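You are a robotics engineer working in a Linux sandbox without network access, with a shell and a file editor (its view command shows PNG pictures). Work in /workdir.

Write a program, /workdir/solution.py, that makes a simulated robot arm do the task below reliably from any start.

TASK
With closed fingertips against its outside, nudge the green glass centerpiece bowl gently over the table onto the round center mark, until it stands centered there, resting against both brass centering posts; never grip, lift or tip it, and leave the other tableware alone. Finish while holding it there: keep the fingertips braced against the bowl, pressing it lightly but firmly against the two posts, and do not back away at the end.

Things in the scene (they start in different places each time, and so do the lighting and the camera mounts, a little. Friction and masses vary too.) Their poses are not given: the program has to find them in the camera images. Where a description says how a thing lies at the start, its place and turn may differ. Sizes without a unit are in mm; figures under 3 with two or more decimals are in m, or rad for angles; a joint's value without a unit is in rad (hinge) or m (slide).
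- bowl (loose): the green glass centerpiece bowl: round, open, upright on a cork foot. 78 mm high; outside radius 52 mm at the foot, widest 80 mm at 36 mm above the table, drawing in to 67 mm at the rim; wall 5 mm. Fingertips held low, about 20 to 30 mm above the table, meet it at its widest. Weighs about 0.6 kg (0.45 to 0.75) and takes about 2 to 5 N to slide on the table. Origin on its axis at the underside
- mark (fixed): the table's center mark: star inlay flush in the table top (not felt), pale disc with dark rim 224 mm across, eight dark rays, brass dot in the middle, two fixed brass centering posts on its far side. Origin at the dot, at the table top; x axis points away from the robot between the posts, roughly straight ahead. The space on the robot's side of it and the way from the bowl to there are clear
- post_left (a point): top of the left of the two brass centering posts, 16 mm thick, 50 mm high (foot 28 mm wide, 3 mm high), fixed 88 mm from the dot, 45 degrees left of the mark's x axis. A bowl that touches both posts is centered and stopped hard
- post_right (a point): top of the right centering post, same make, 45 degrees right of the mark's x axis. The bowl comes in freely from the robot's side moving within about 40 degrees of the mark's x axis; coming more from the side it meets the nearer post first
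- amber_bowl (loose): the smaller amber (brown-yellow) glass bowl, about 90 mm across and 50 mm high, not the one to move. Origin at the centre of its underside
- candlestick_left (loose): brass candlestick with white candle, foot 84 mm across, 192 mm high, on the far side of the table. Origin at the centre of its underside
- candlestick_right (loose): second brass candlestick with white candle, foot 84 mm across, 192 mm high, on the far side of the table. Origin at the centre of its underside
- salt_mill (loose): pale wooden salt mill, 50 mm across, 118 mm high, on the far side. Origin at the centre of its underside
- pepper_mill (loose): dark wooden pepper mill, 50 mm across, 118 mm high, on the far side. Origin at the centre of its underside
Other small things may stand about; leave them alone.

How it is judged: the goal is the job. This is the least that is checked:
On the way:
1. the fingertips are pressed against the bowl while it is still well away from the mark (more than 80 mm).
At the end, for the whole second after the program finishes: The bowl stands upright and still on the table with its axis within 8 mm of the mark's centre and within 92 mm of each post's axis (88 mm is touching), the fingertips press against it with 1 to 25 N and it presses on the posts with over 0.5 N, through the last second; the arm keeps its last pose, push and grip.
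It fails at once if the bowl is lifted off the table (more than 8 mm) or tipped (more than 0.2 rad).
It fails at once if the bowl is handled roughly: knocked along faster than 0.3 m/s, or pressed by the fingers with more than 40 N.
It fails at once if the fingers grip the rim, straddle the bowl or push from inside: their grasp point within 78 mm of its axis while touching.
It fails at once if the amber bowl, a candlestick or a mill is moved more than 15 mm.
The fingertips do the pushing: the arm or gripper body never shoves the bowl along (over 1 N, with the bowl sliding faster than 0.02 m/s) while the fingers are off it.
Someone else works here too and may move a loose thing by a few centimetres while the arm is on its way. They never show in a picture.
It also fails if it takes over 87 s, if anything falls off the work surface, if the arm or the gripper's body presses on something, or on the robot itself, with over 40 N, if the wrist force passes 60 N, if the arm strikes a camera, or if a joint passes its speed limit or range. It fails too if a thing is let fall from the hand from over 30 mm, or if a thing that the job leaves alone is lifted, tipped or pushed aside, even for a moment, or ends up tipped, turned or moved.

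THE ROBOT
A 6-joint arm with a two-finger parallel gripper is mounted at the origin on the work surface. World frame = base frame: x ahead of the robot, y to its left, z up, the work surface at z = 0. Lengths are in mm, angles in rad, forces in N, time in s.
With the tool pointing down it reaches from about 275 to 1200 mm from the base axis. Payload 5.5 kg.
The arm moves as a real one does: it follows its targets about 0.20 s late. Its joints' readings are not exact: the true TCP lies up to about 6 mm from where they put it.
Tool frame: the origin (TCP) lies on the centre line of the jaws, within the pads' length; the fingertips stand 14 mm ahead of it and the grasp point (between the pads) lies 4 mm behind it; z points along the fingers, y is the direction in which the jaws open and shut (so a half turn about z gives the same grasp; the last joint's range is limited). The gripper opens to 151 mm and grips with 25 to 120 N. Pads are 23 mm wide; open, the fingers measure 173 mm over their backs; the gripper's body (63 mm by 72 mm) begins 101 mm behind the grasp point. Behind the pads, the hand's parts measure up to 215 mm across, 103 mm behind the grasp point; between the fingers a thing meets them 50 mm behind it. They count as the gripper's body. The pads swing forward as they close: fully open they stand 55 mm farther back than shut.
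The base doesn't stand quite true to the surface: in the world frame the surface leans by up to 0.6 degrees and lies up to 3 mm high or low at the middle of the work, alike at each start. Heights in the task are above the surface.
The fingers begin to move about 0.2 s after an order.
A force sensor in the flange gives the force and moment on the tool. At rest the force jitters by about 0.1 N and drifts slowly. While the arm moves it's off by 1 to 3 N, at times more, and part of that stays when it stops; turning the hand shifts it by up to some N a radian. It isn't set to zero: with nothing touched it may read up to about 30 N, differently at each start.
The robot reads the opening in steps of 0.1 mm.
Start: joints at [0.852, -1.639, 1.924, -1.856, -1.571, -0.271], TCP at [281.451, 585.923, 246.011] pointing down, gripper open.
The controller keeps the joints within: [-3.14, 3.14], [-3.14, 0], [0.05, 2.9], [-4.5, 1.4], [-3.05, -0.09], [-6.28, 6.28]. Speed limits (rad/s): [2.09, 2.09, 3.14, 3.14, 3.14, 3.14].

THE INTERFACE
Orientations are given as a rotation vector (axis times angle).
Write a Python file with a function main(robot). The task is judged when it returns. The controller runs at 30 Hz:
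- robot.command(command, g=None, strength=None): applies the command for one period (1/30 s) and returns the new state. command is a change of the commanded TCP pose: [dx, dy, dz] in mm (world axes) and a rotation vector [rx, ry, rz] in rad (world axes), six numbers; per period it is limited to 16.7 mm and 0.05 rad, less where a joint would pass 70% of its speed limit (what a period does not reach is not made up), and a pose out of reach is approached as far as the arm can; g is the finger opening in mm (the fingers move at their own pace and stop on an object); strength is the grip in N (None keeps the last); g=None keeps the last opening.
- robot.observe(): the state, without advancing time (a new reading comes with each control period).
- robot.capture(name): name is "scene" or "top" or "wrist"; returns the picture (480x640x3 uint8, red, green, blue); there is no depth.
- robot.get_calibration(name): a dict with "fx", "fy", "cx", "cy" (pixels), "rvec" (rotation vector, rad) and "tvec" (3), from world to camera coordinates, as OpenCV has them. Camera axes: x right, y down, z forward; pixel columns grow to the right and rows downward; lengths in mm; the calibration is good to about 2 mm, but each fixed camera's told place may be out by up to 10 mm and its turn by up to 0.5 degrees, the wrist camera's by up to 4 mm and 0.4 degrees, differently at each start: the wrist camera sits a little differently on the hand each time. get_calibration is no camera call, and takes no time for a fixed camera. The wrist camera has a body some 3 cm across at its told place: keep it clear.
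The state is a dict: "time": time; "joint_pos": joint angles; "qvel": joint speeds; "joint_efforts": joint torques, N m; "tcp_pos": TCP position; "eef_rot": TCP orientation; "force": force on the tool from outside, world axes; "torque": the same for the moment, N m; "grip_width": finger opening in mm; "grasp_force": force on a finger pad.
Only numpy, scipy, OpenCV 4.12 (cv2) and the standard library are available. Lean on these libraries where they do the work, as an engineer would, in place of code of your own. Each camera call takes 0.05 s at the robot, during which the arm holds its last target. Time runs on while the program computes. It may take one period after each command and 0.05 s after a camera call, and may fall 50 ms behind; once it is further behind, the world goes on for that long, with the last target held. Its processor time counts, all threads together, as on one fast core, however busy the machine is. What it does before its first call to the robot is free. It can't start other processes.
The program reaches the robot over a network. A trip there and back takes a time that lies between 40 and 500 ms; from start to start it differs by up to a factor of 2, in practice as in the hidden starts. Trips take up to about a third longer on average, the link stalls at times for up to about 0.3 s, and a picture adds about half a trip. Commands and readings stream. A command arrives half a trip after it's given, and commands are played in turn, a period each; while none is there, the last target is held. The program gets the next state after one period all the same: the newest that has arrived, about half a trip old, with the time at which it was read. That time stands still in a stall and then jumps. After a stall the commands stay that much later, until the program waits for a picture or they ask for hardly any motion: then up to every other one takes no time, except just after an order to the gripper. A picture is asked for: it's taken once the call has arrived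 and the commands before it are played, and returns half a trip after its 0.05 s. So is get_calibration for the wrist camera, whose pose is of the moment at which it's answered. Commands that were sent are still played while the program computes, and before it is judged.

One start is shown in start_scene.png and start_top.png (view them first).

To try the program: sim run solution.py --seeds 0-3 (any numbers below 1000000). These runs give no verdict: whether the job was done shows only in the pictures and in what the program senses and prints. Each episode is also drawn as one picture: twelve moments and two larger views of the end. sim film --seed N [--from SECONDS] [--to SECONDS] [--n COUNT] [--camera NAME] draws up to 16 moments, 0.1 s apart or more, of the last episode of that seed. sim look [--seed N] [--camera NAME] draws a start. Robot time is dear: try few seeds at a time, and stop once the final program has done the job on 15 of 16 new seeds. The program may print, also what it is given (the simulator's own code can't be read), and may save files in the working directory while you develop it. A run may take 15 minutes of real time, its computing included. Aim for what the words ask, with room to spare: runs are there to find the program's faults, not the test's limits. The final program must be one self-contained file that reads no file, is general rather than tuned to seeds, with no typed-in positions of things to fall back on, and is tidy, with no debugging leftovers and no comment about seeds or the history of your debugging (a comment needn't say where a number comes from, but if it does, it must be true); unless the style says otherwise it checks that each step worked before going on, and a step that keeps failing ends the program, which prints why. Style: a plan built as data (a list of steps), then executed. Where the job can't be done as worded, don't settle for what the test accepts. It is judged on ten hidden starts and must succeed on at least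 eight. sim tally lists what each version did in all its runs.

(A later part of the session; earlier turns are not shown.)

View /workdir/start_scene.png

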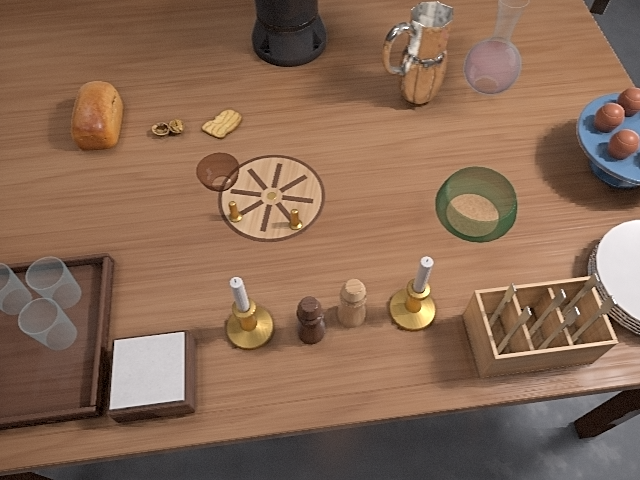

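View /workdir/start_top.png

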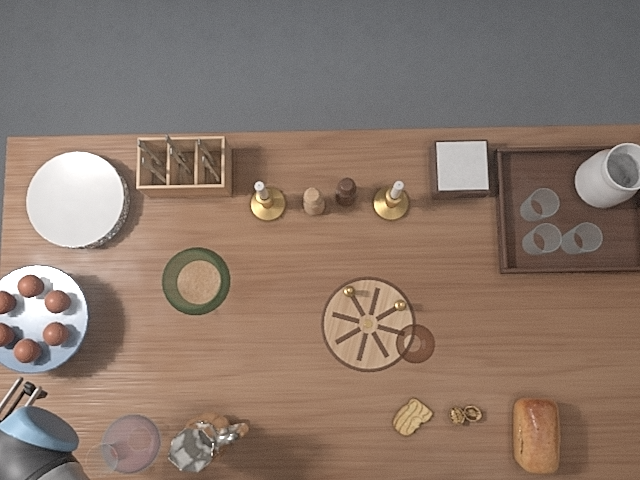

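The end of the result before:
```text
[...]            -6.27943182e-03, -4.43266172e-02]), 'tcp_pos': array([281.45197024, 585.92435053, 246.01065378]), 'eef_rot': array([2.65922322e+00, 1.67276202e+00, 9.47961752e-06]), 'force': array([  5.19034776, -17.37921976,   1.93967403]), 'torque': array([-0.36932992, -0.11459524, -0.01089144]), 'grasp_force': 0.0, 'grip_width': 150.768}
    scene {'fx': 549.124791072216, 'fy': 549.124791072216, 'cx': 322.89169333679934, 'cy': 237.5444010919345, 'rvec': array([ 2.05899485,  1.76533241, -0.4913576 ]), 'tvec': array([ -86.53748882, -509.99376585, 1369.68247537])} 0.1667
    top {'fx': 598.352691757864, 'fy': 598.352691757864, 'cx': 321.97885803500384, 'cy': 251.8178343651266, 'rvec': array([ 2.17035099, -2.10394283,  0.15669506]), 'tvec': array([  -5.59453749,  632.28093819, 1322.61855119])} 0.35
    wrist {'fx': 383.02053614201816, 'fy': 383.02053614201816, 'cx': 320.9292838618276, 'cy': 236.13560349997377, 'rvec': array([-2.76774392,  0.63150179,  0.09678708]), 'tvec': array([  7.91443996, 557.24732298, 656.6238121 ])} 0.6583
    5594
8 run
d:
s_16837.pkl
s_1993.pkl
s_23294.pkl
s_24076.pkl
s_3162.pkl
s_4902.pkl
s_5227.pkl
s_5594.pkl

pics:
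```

```bash
cd /workdir; cat > m.py <<'E'
import pickle,cv2,numpy as np
tags=[3162,24076,16837,1993,5227,4902,23294,5594]
D=[pickle.load(open(f'd/s_{t}.pkl','rb')) for t in tags]
for c in ['top','scene','wrist']:
    ims=[d[c][0][...,::-1] for d in D]
    cv2.imwrite(f'm_{c}.png',np.vstack([np.hstack(ims[i:i+2]) for i in range(0,8,2)]))
    for d in D[:2]:
        k=d[c][1];R=cv2.Rodrigues(k['rvec'])[0];print(c,-R.T@k['tvec'],R[2])
d=D[0];k=d['wrist'][1];R=cv2.Rodrigues(k['rvec'])[0];T=cv2.Rodrigues(d['s']['eef_rot'])[0]
print(T, T.T@(-R.T@k['tvec']-d['s']['tcp_pos']), T.T@R.T)
E
python3 m.py
```

View /workdir/m_top.png

View /workdir/m_scene.png

View /workdir/m_wrist.png

```text
top [ 4.48139882e+02 -7.57932722e-01  1.40126526e+03] [ 0.13881968 -0.00633785 -0.99029739]
top [ 425.62084799   11.39657291 1419.01652198] [ 1.46572551e-01  4.82198132e-05 -9.89199922e-01]
scene [1136.55647429  -53.15205921  970.20141232] [-0.49312503  0.05692392 -0.8680941 ]
scene [1141.2362882   -73.56783435  928.09519892] [-0.50413334  0.08680428 -0.85925235]
wrist [309.13933663 661.7777967  456.33023184] [-0.13083491 -0.2741347  -0.95274991]
wrist [309.14284102 661.7754236  456.32746159] [-0.13083516 -0.2741347  -0.95274988]
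[[ 4.32978312e-01  9.01404338e-01  3.14737733e-06]
 [ 9.01404338e-01 -4.32978312e-01 -1.06531148e-06]
 [ 4.02469732e-07  3.29831634e-06 -1.00000000e+00]] [  80.36553616   -7.88453405 -210.32065402] [[-6.96765678e-04 -9.52749837e-01 -3.03755268e-01]
 [ 9.99999241e-01 -9.72373621e-04  7.56081241e-04]
 [-1.01571989e-03 -3.03754510e-01  9.52749792e-01]]
```

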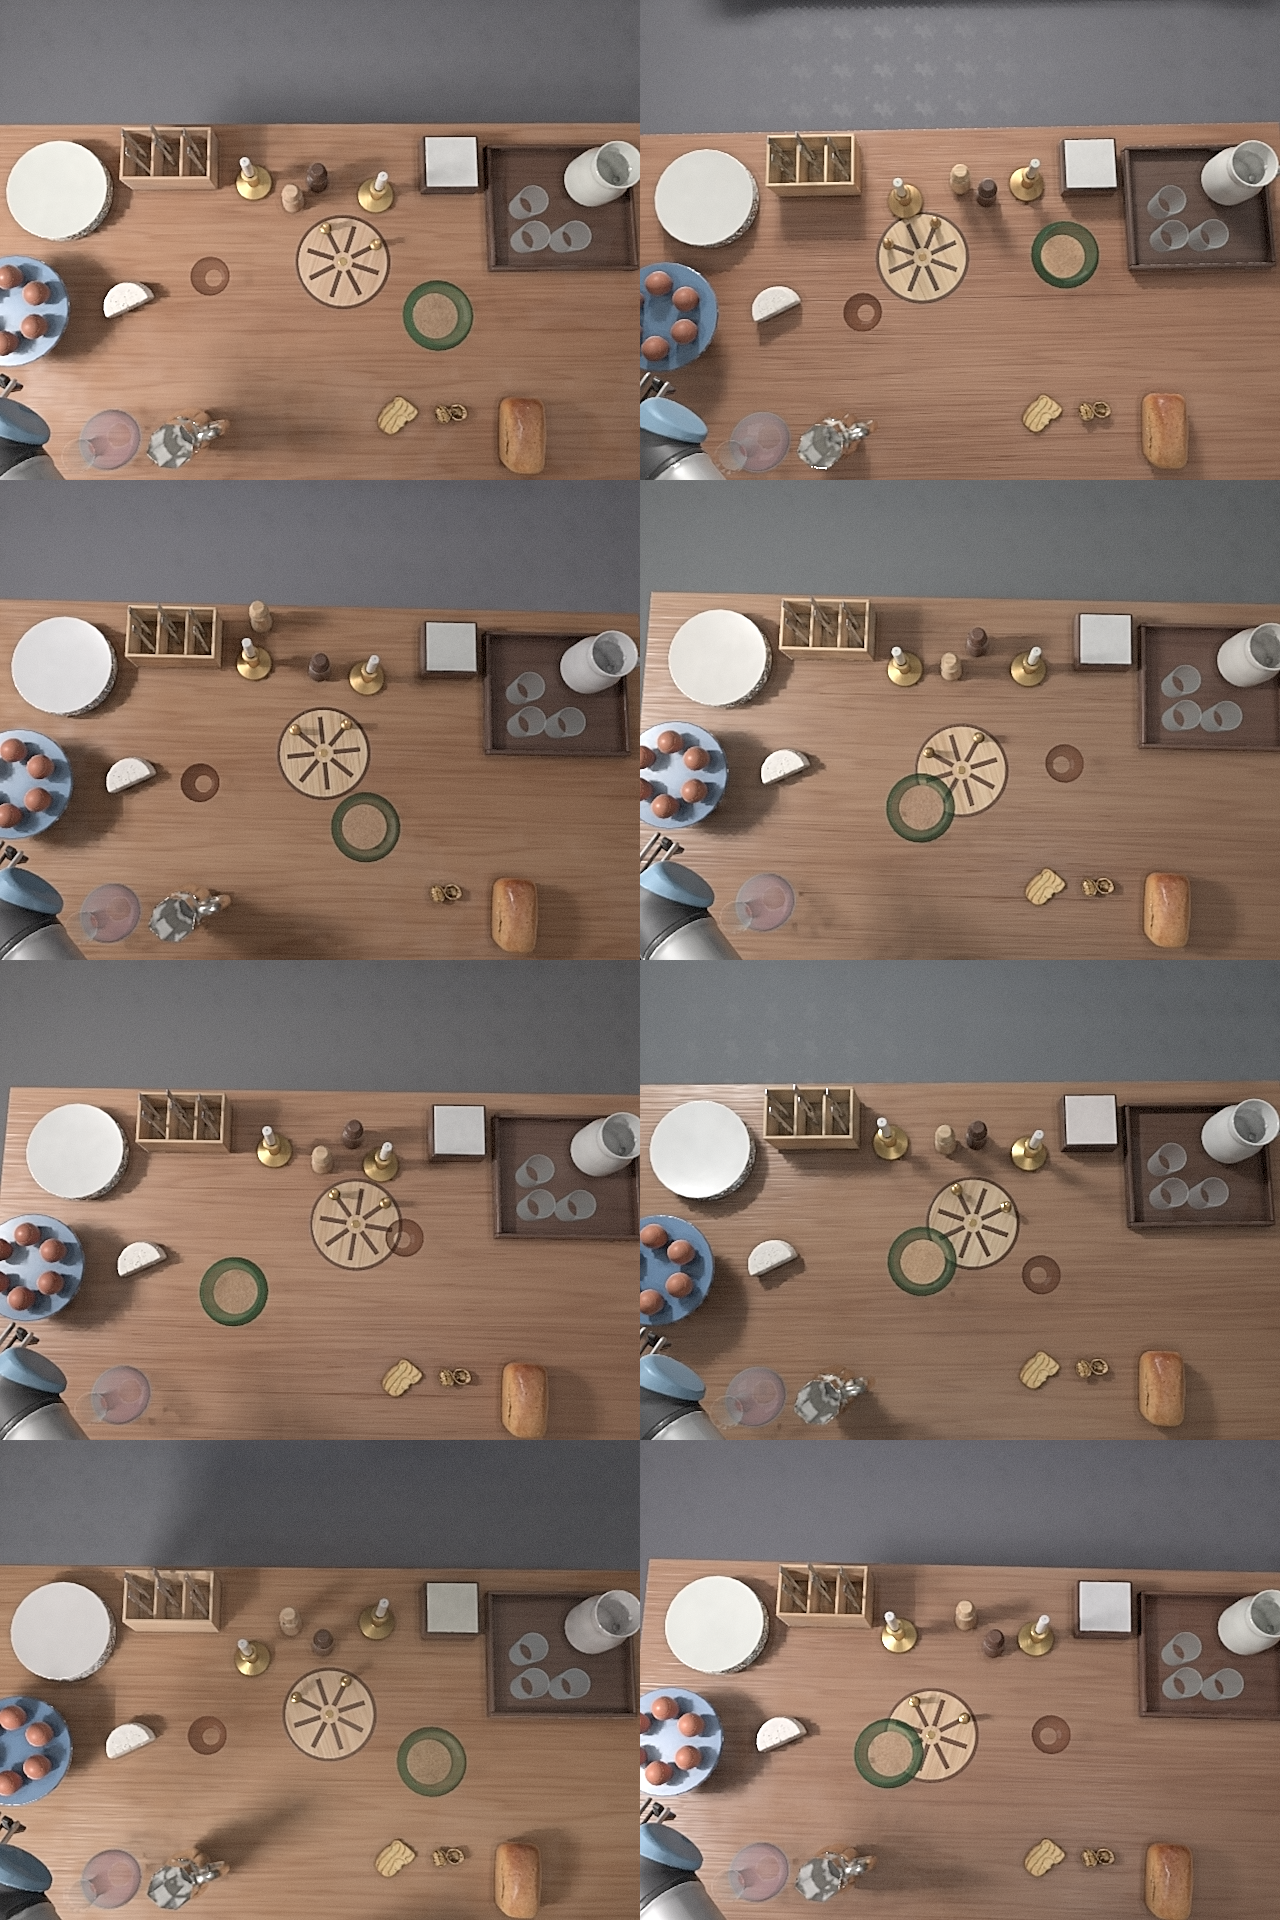

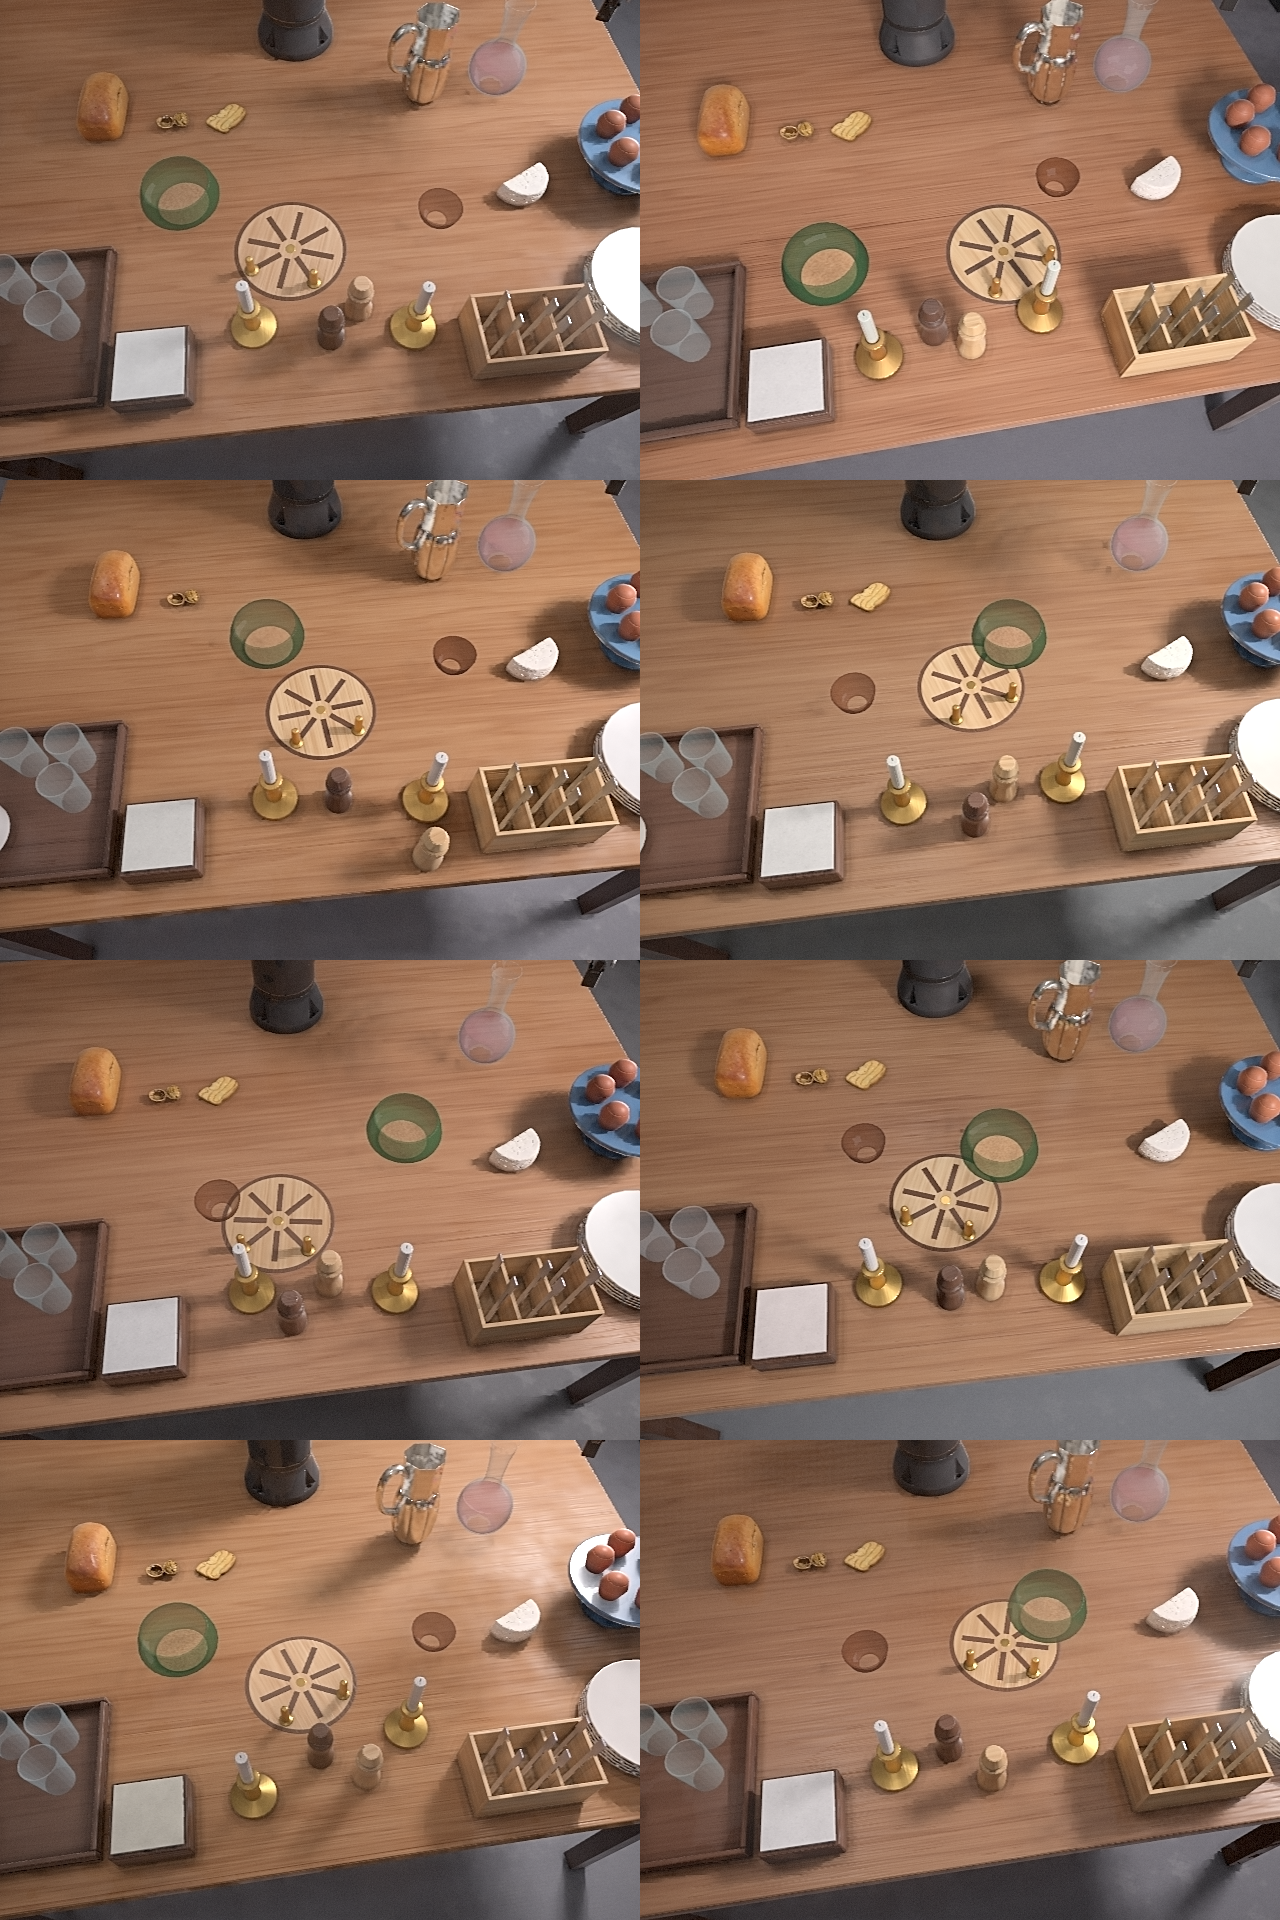

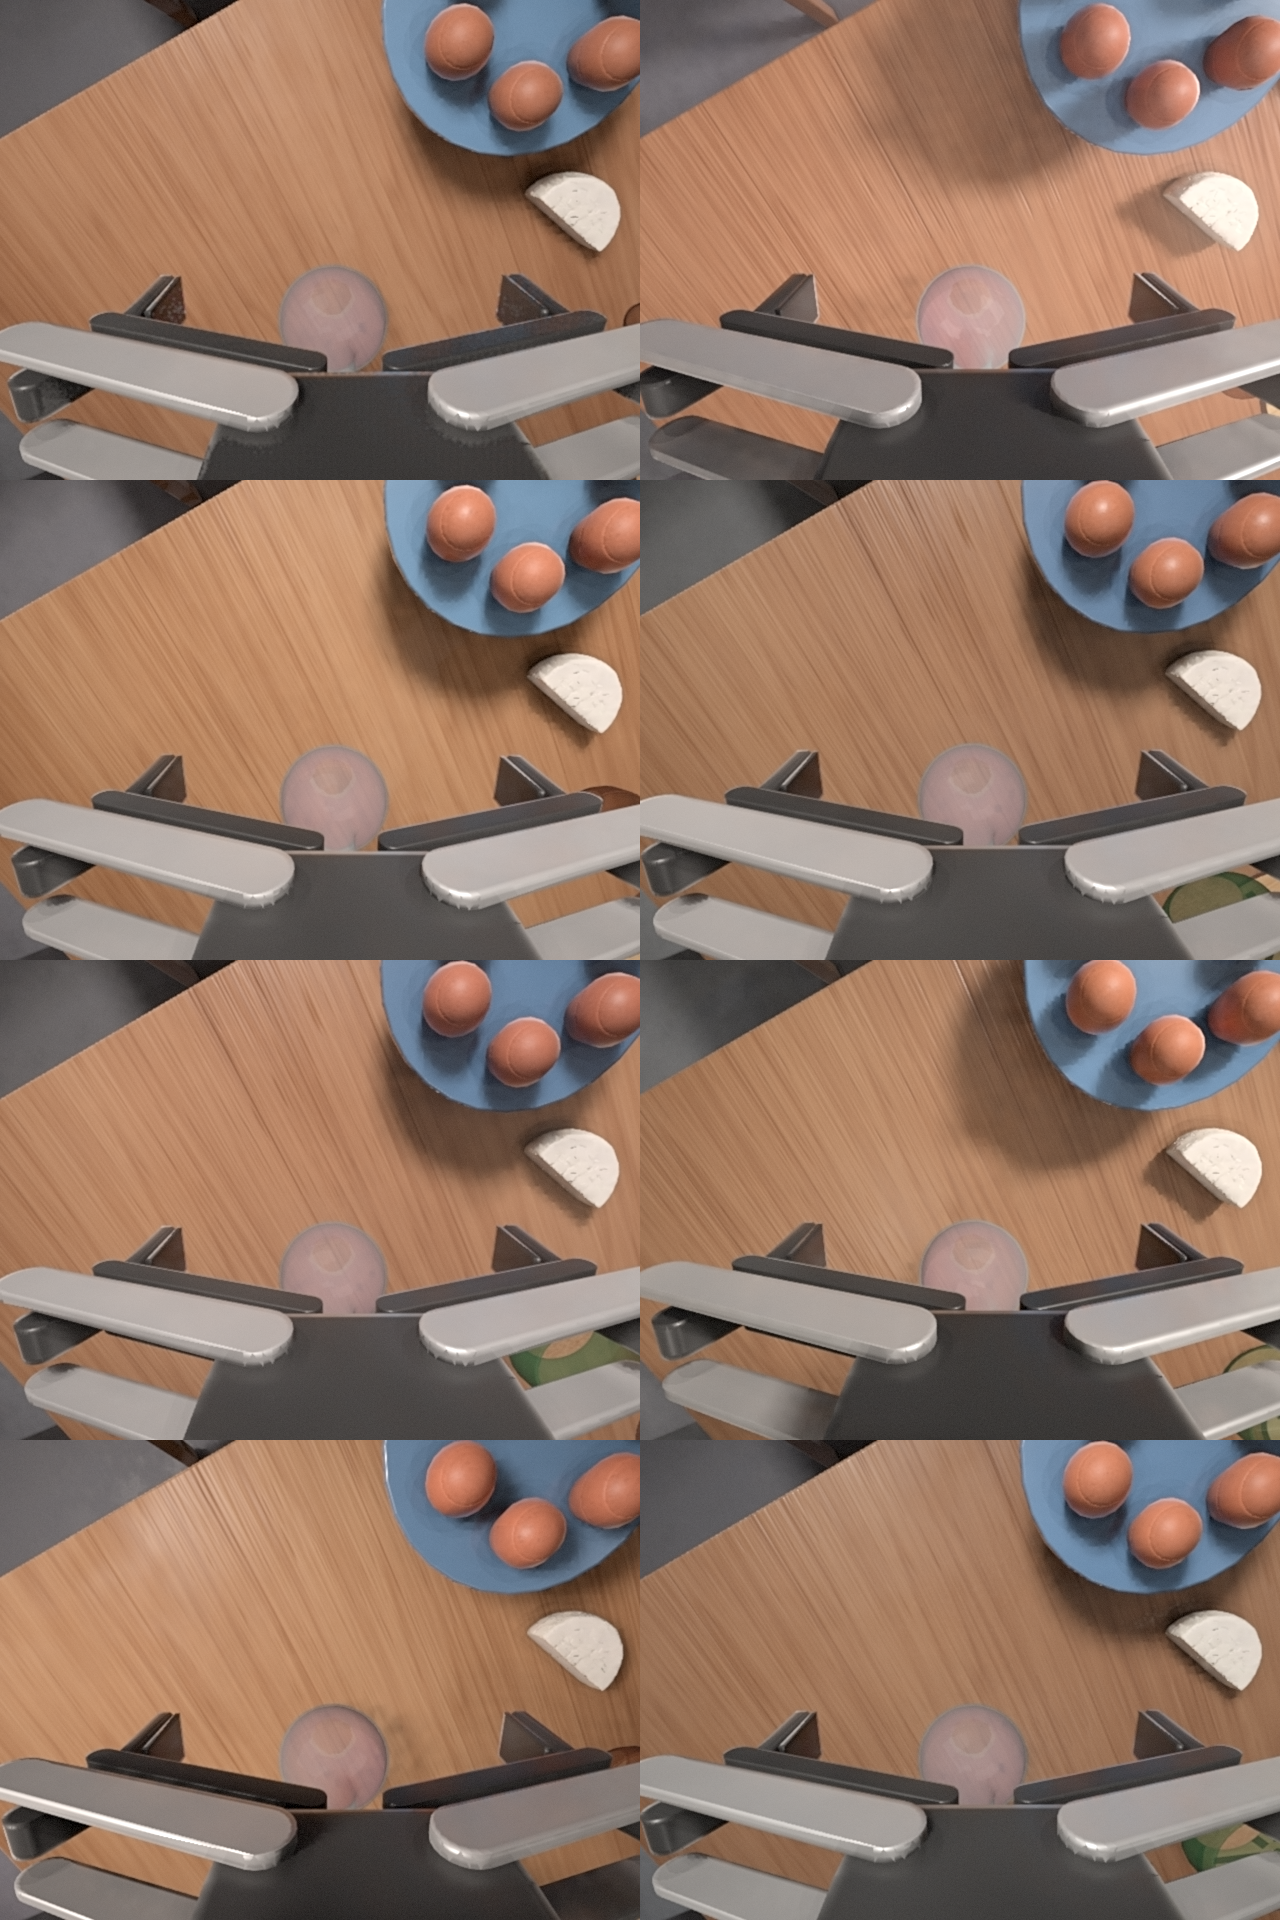

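```bash
cd /workdir; time sim look --seed 8 --camera top; ls -la pics . ; sim tally
```

```text
picture: /workdir/pics/look_1.png
.:
total 12452
drwxr-xr-x  4 agent agent    4096 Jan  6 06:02 .
drwxr-xr-x 23 root  root     4096 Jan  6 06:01 ..
-rw-r--r--  1 agent agent     428 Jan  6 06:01 cap.py
drwxr-xr-x  2 agent agent    4096 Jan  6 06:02 d
-rw-r--r--  1 agent agent     543 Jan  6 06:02 m.py
-rw-r--r--  1 agent agent 3931057 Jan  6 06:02 m_scene.png
-rw-r--r--  1 agent agent 4285436 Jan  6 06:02 m_top.png
-rw-r--r--  1 agent agent 3621155 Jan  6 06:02 m_wrist.png
drwxr-xr-x  2 agent agent    4096 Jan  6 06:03 pics
-rw-r--r--  1 agent agent  432944 Jan  1  1970 start_scene.png
-rw-r--r--  1 agent agent  445420 Jan  1  1970 start_top.png

pics:
total 456
drwxr-xr-x 2 agent agent   4096 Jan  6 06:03 .
drwxr-xr-x 4 agent agent   4096 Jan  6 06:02 ..
-rw-r--r-- 1 agent agent 456108 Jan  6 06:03 look_1.png
version 1, cap.py: 8 runs, on seeds 0-7; peak wrist force 0 N, highest fall 0 mm, largest shift of a thing to be left alone 0 mm
The program as it stands hasn't run.

real	0m5.073s
user	0m0.072s
sys	0m0.040s
```

```bash
cd /workdir; mkdir -p looks; cp pics/look_1.png looks/8.png; for s in $(seq 9 39); do f=$(sim look --seed $s --camera top | awk '{print $2}'); cp $f looks/$s.png; done
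cat > m2.py <<'E'
import cv2,numpy as np
ims=[cv2.imread(f'looks/{s}.png') for s in range(8,40)]
print(ims[0].shape)
o=[]
for s,i in zip(range(8,40),ims):
    c=i[120:480,80:560].copy(); cv2.putText(c,str(s),(5,350),0,0.8,(255,255,255),2); o.append(c)
for j in range(2):
    cv2.imwrite(f'm{j}.png',np.vstack([np.hstack(o[16*j+i:16*j+i+4]) for i in range(0,16,4)]))
E
python3 m2.py
```

View /workdir/m0.png

View /workdir/m1.png

```text
(480, 640, 3)
```

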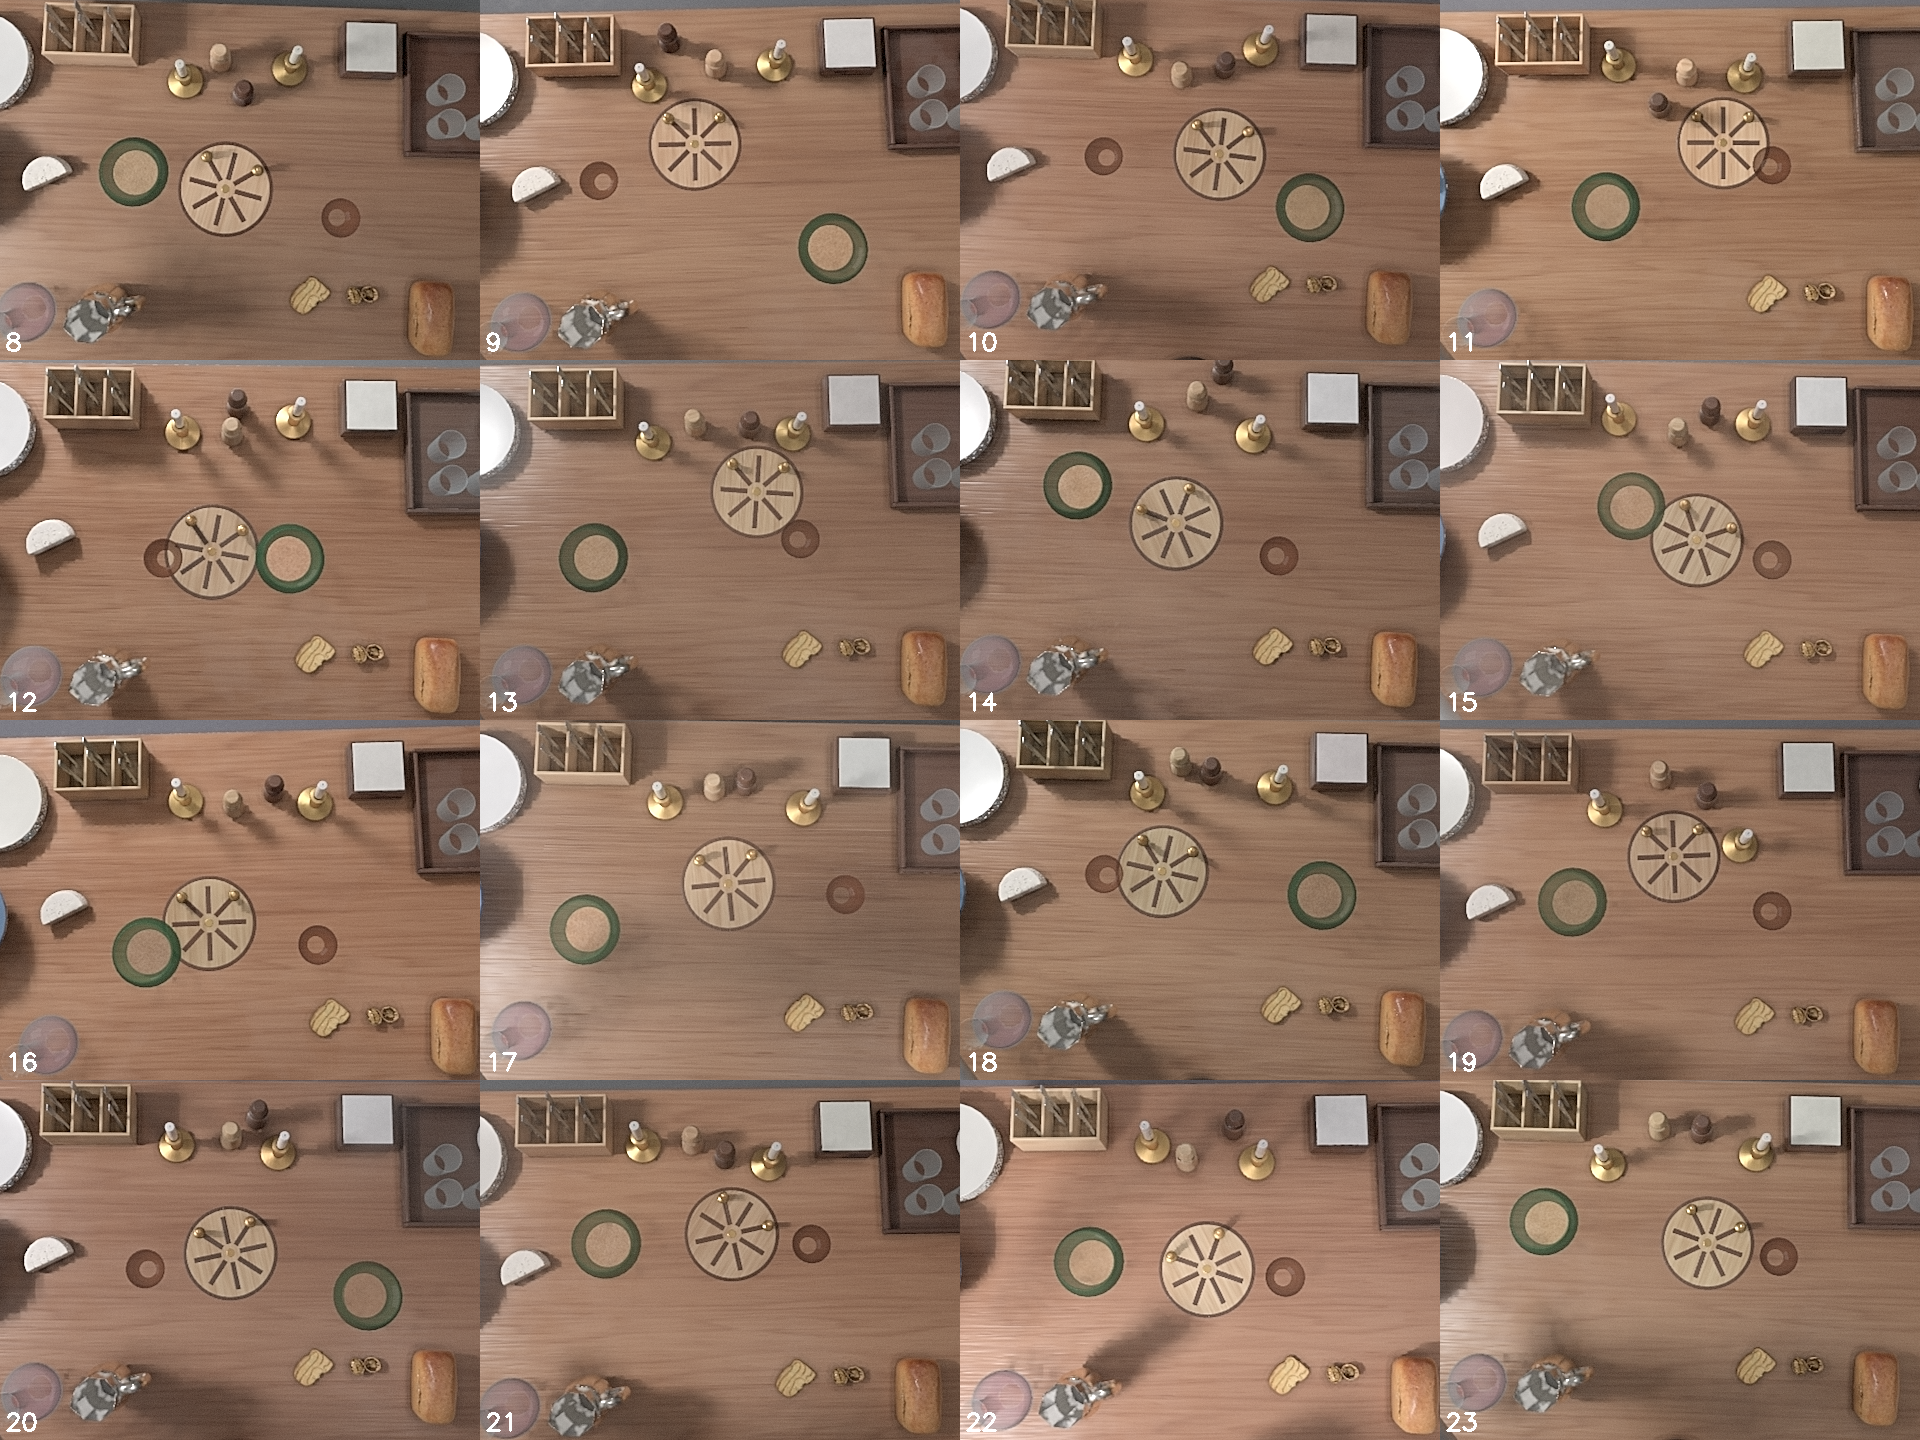

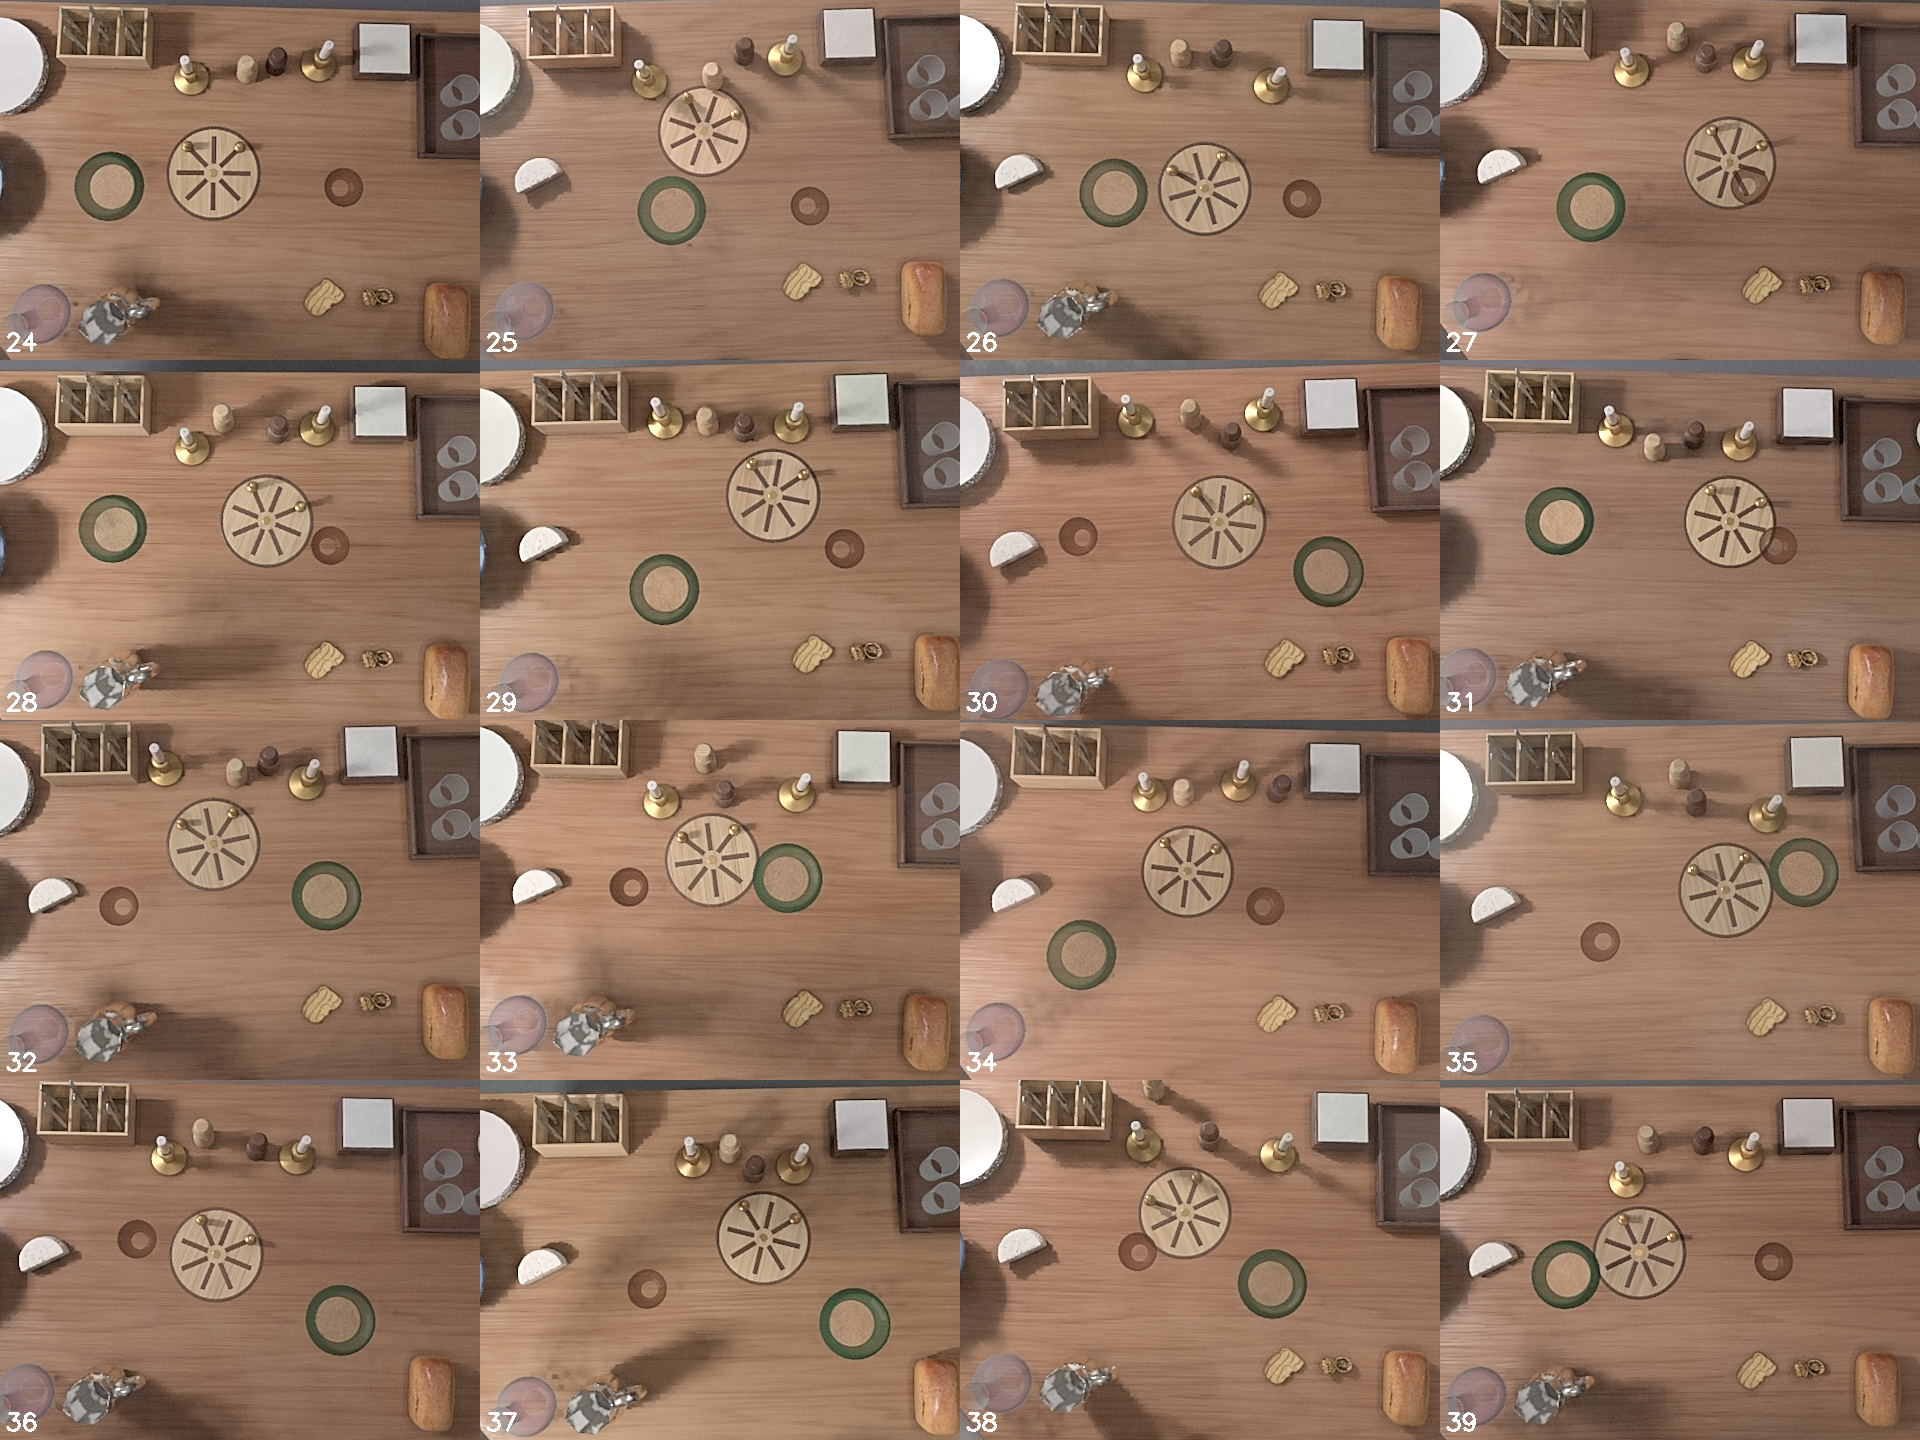

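```bash
cd /workdir; cat > r.py <<'E'
import pickle,cv2,numpy as np
tags=[3162,24076,16837,1993,5227,4902,23294,5594]
D=[pickle.load(open(f'd/s_{t}.pkl','rb')) for t in tags]
def rect(im,k,z,x0,x1,y0,y1,res):
    R=cv2.Rodrigues(k['rvec'])[0];K=np.array([[k['fx'],0,k['cx']],[0,k['fy'],k['cy']],[0,0,1]])
    H=K@np.c_[R[:,0],R[:,1],R[:,2]*z+k['tvec']]@np.array([[0,-res,x1],[-res,0,y1],[0,0,1]])
    return cv2.warpPerspective(im,H,(int((y1-y0)/res),int((x1-x0)/res)),flags=cv2.INTER_CUBIC|cv2.WARP_INVERSE_MAP)
o=[]
for i in (4,7):
    o.append(np.vstack([rect(*D[i][c],0,350,800,-300,350,0.7) for c in ('top','scene')]))
cv2.imwrite('a.png',np.hstack(o)[...,::-1])
E
python3 r.py
```

View /workdir/a.png

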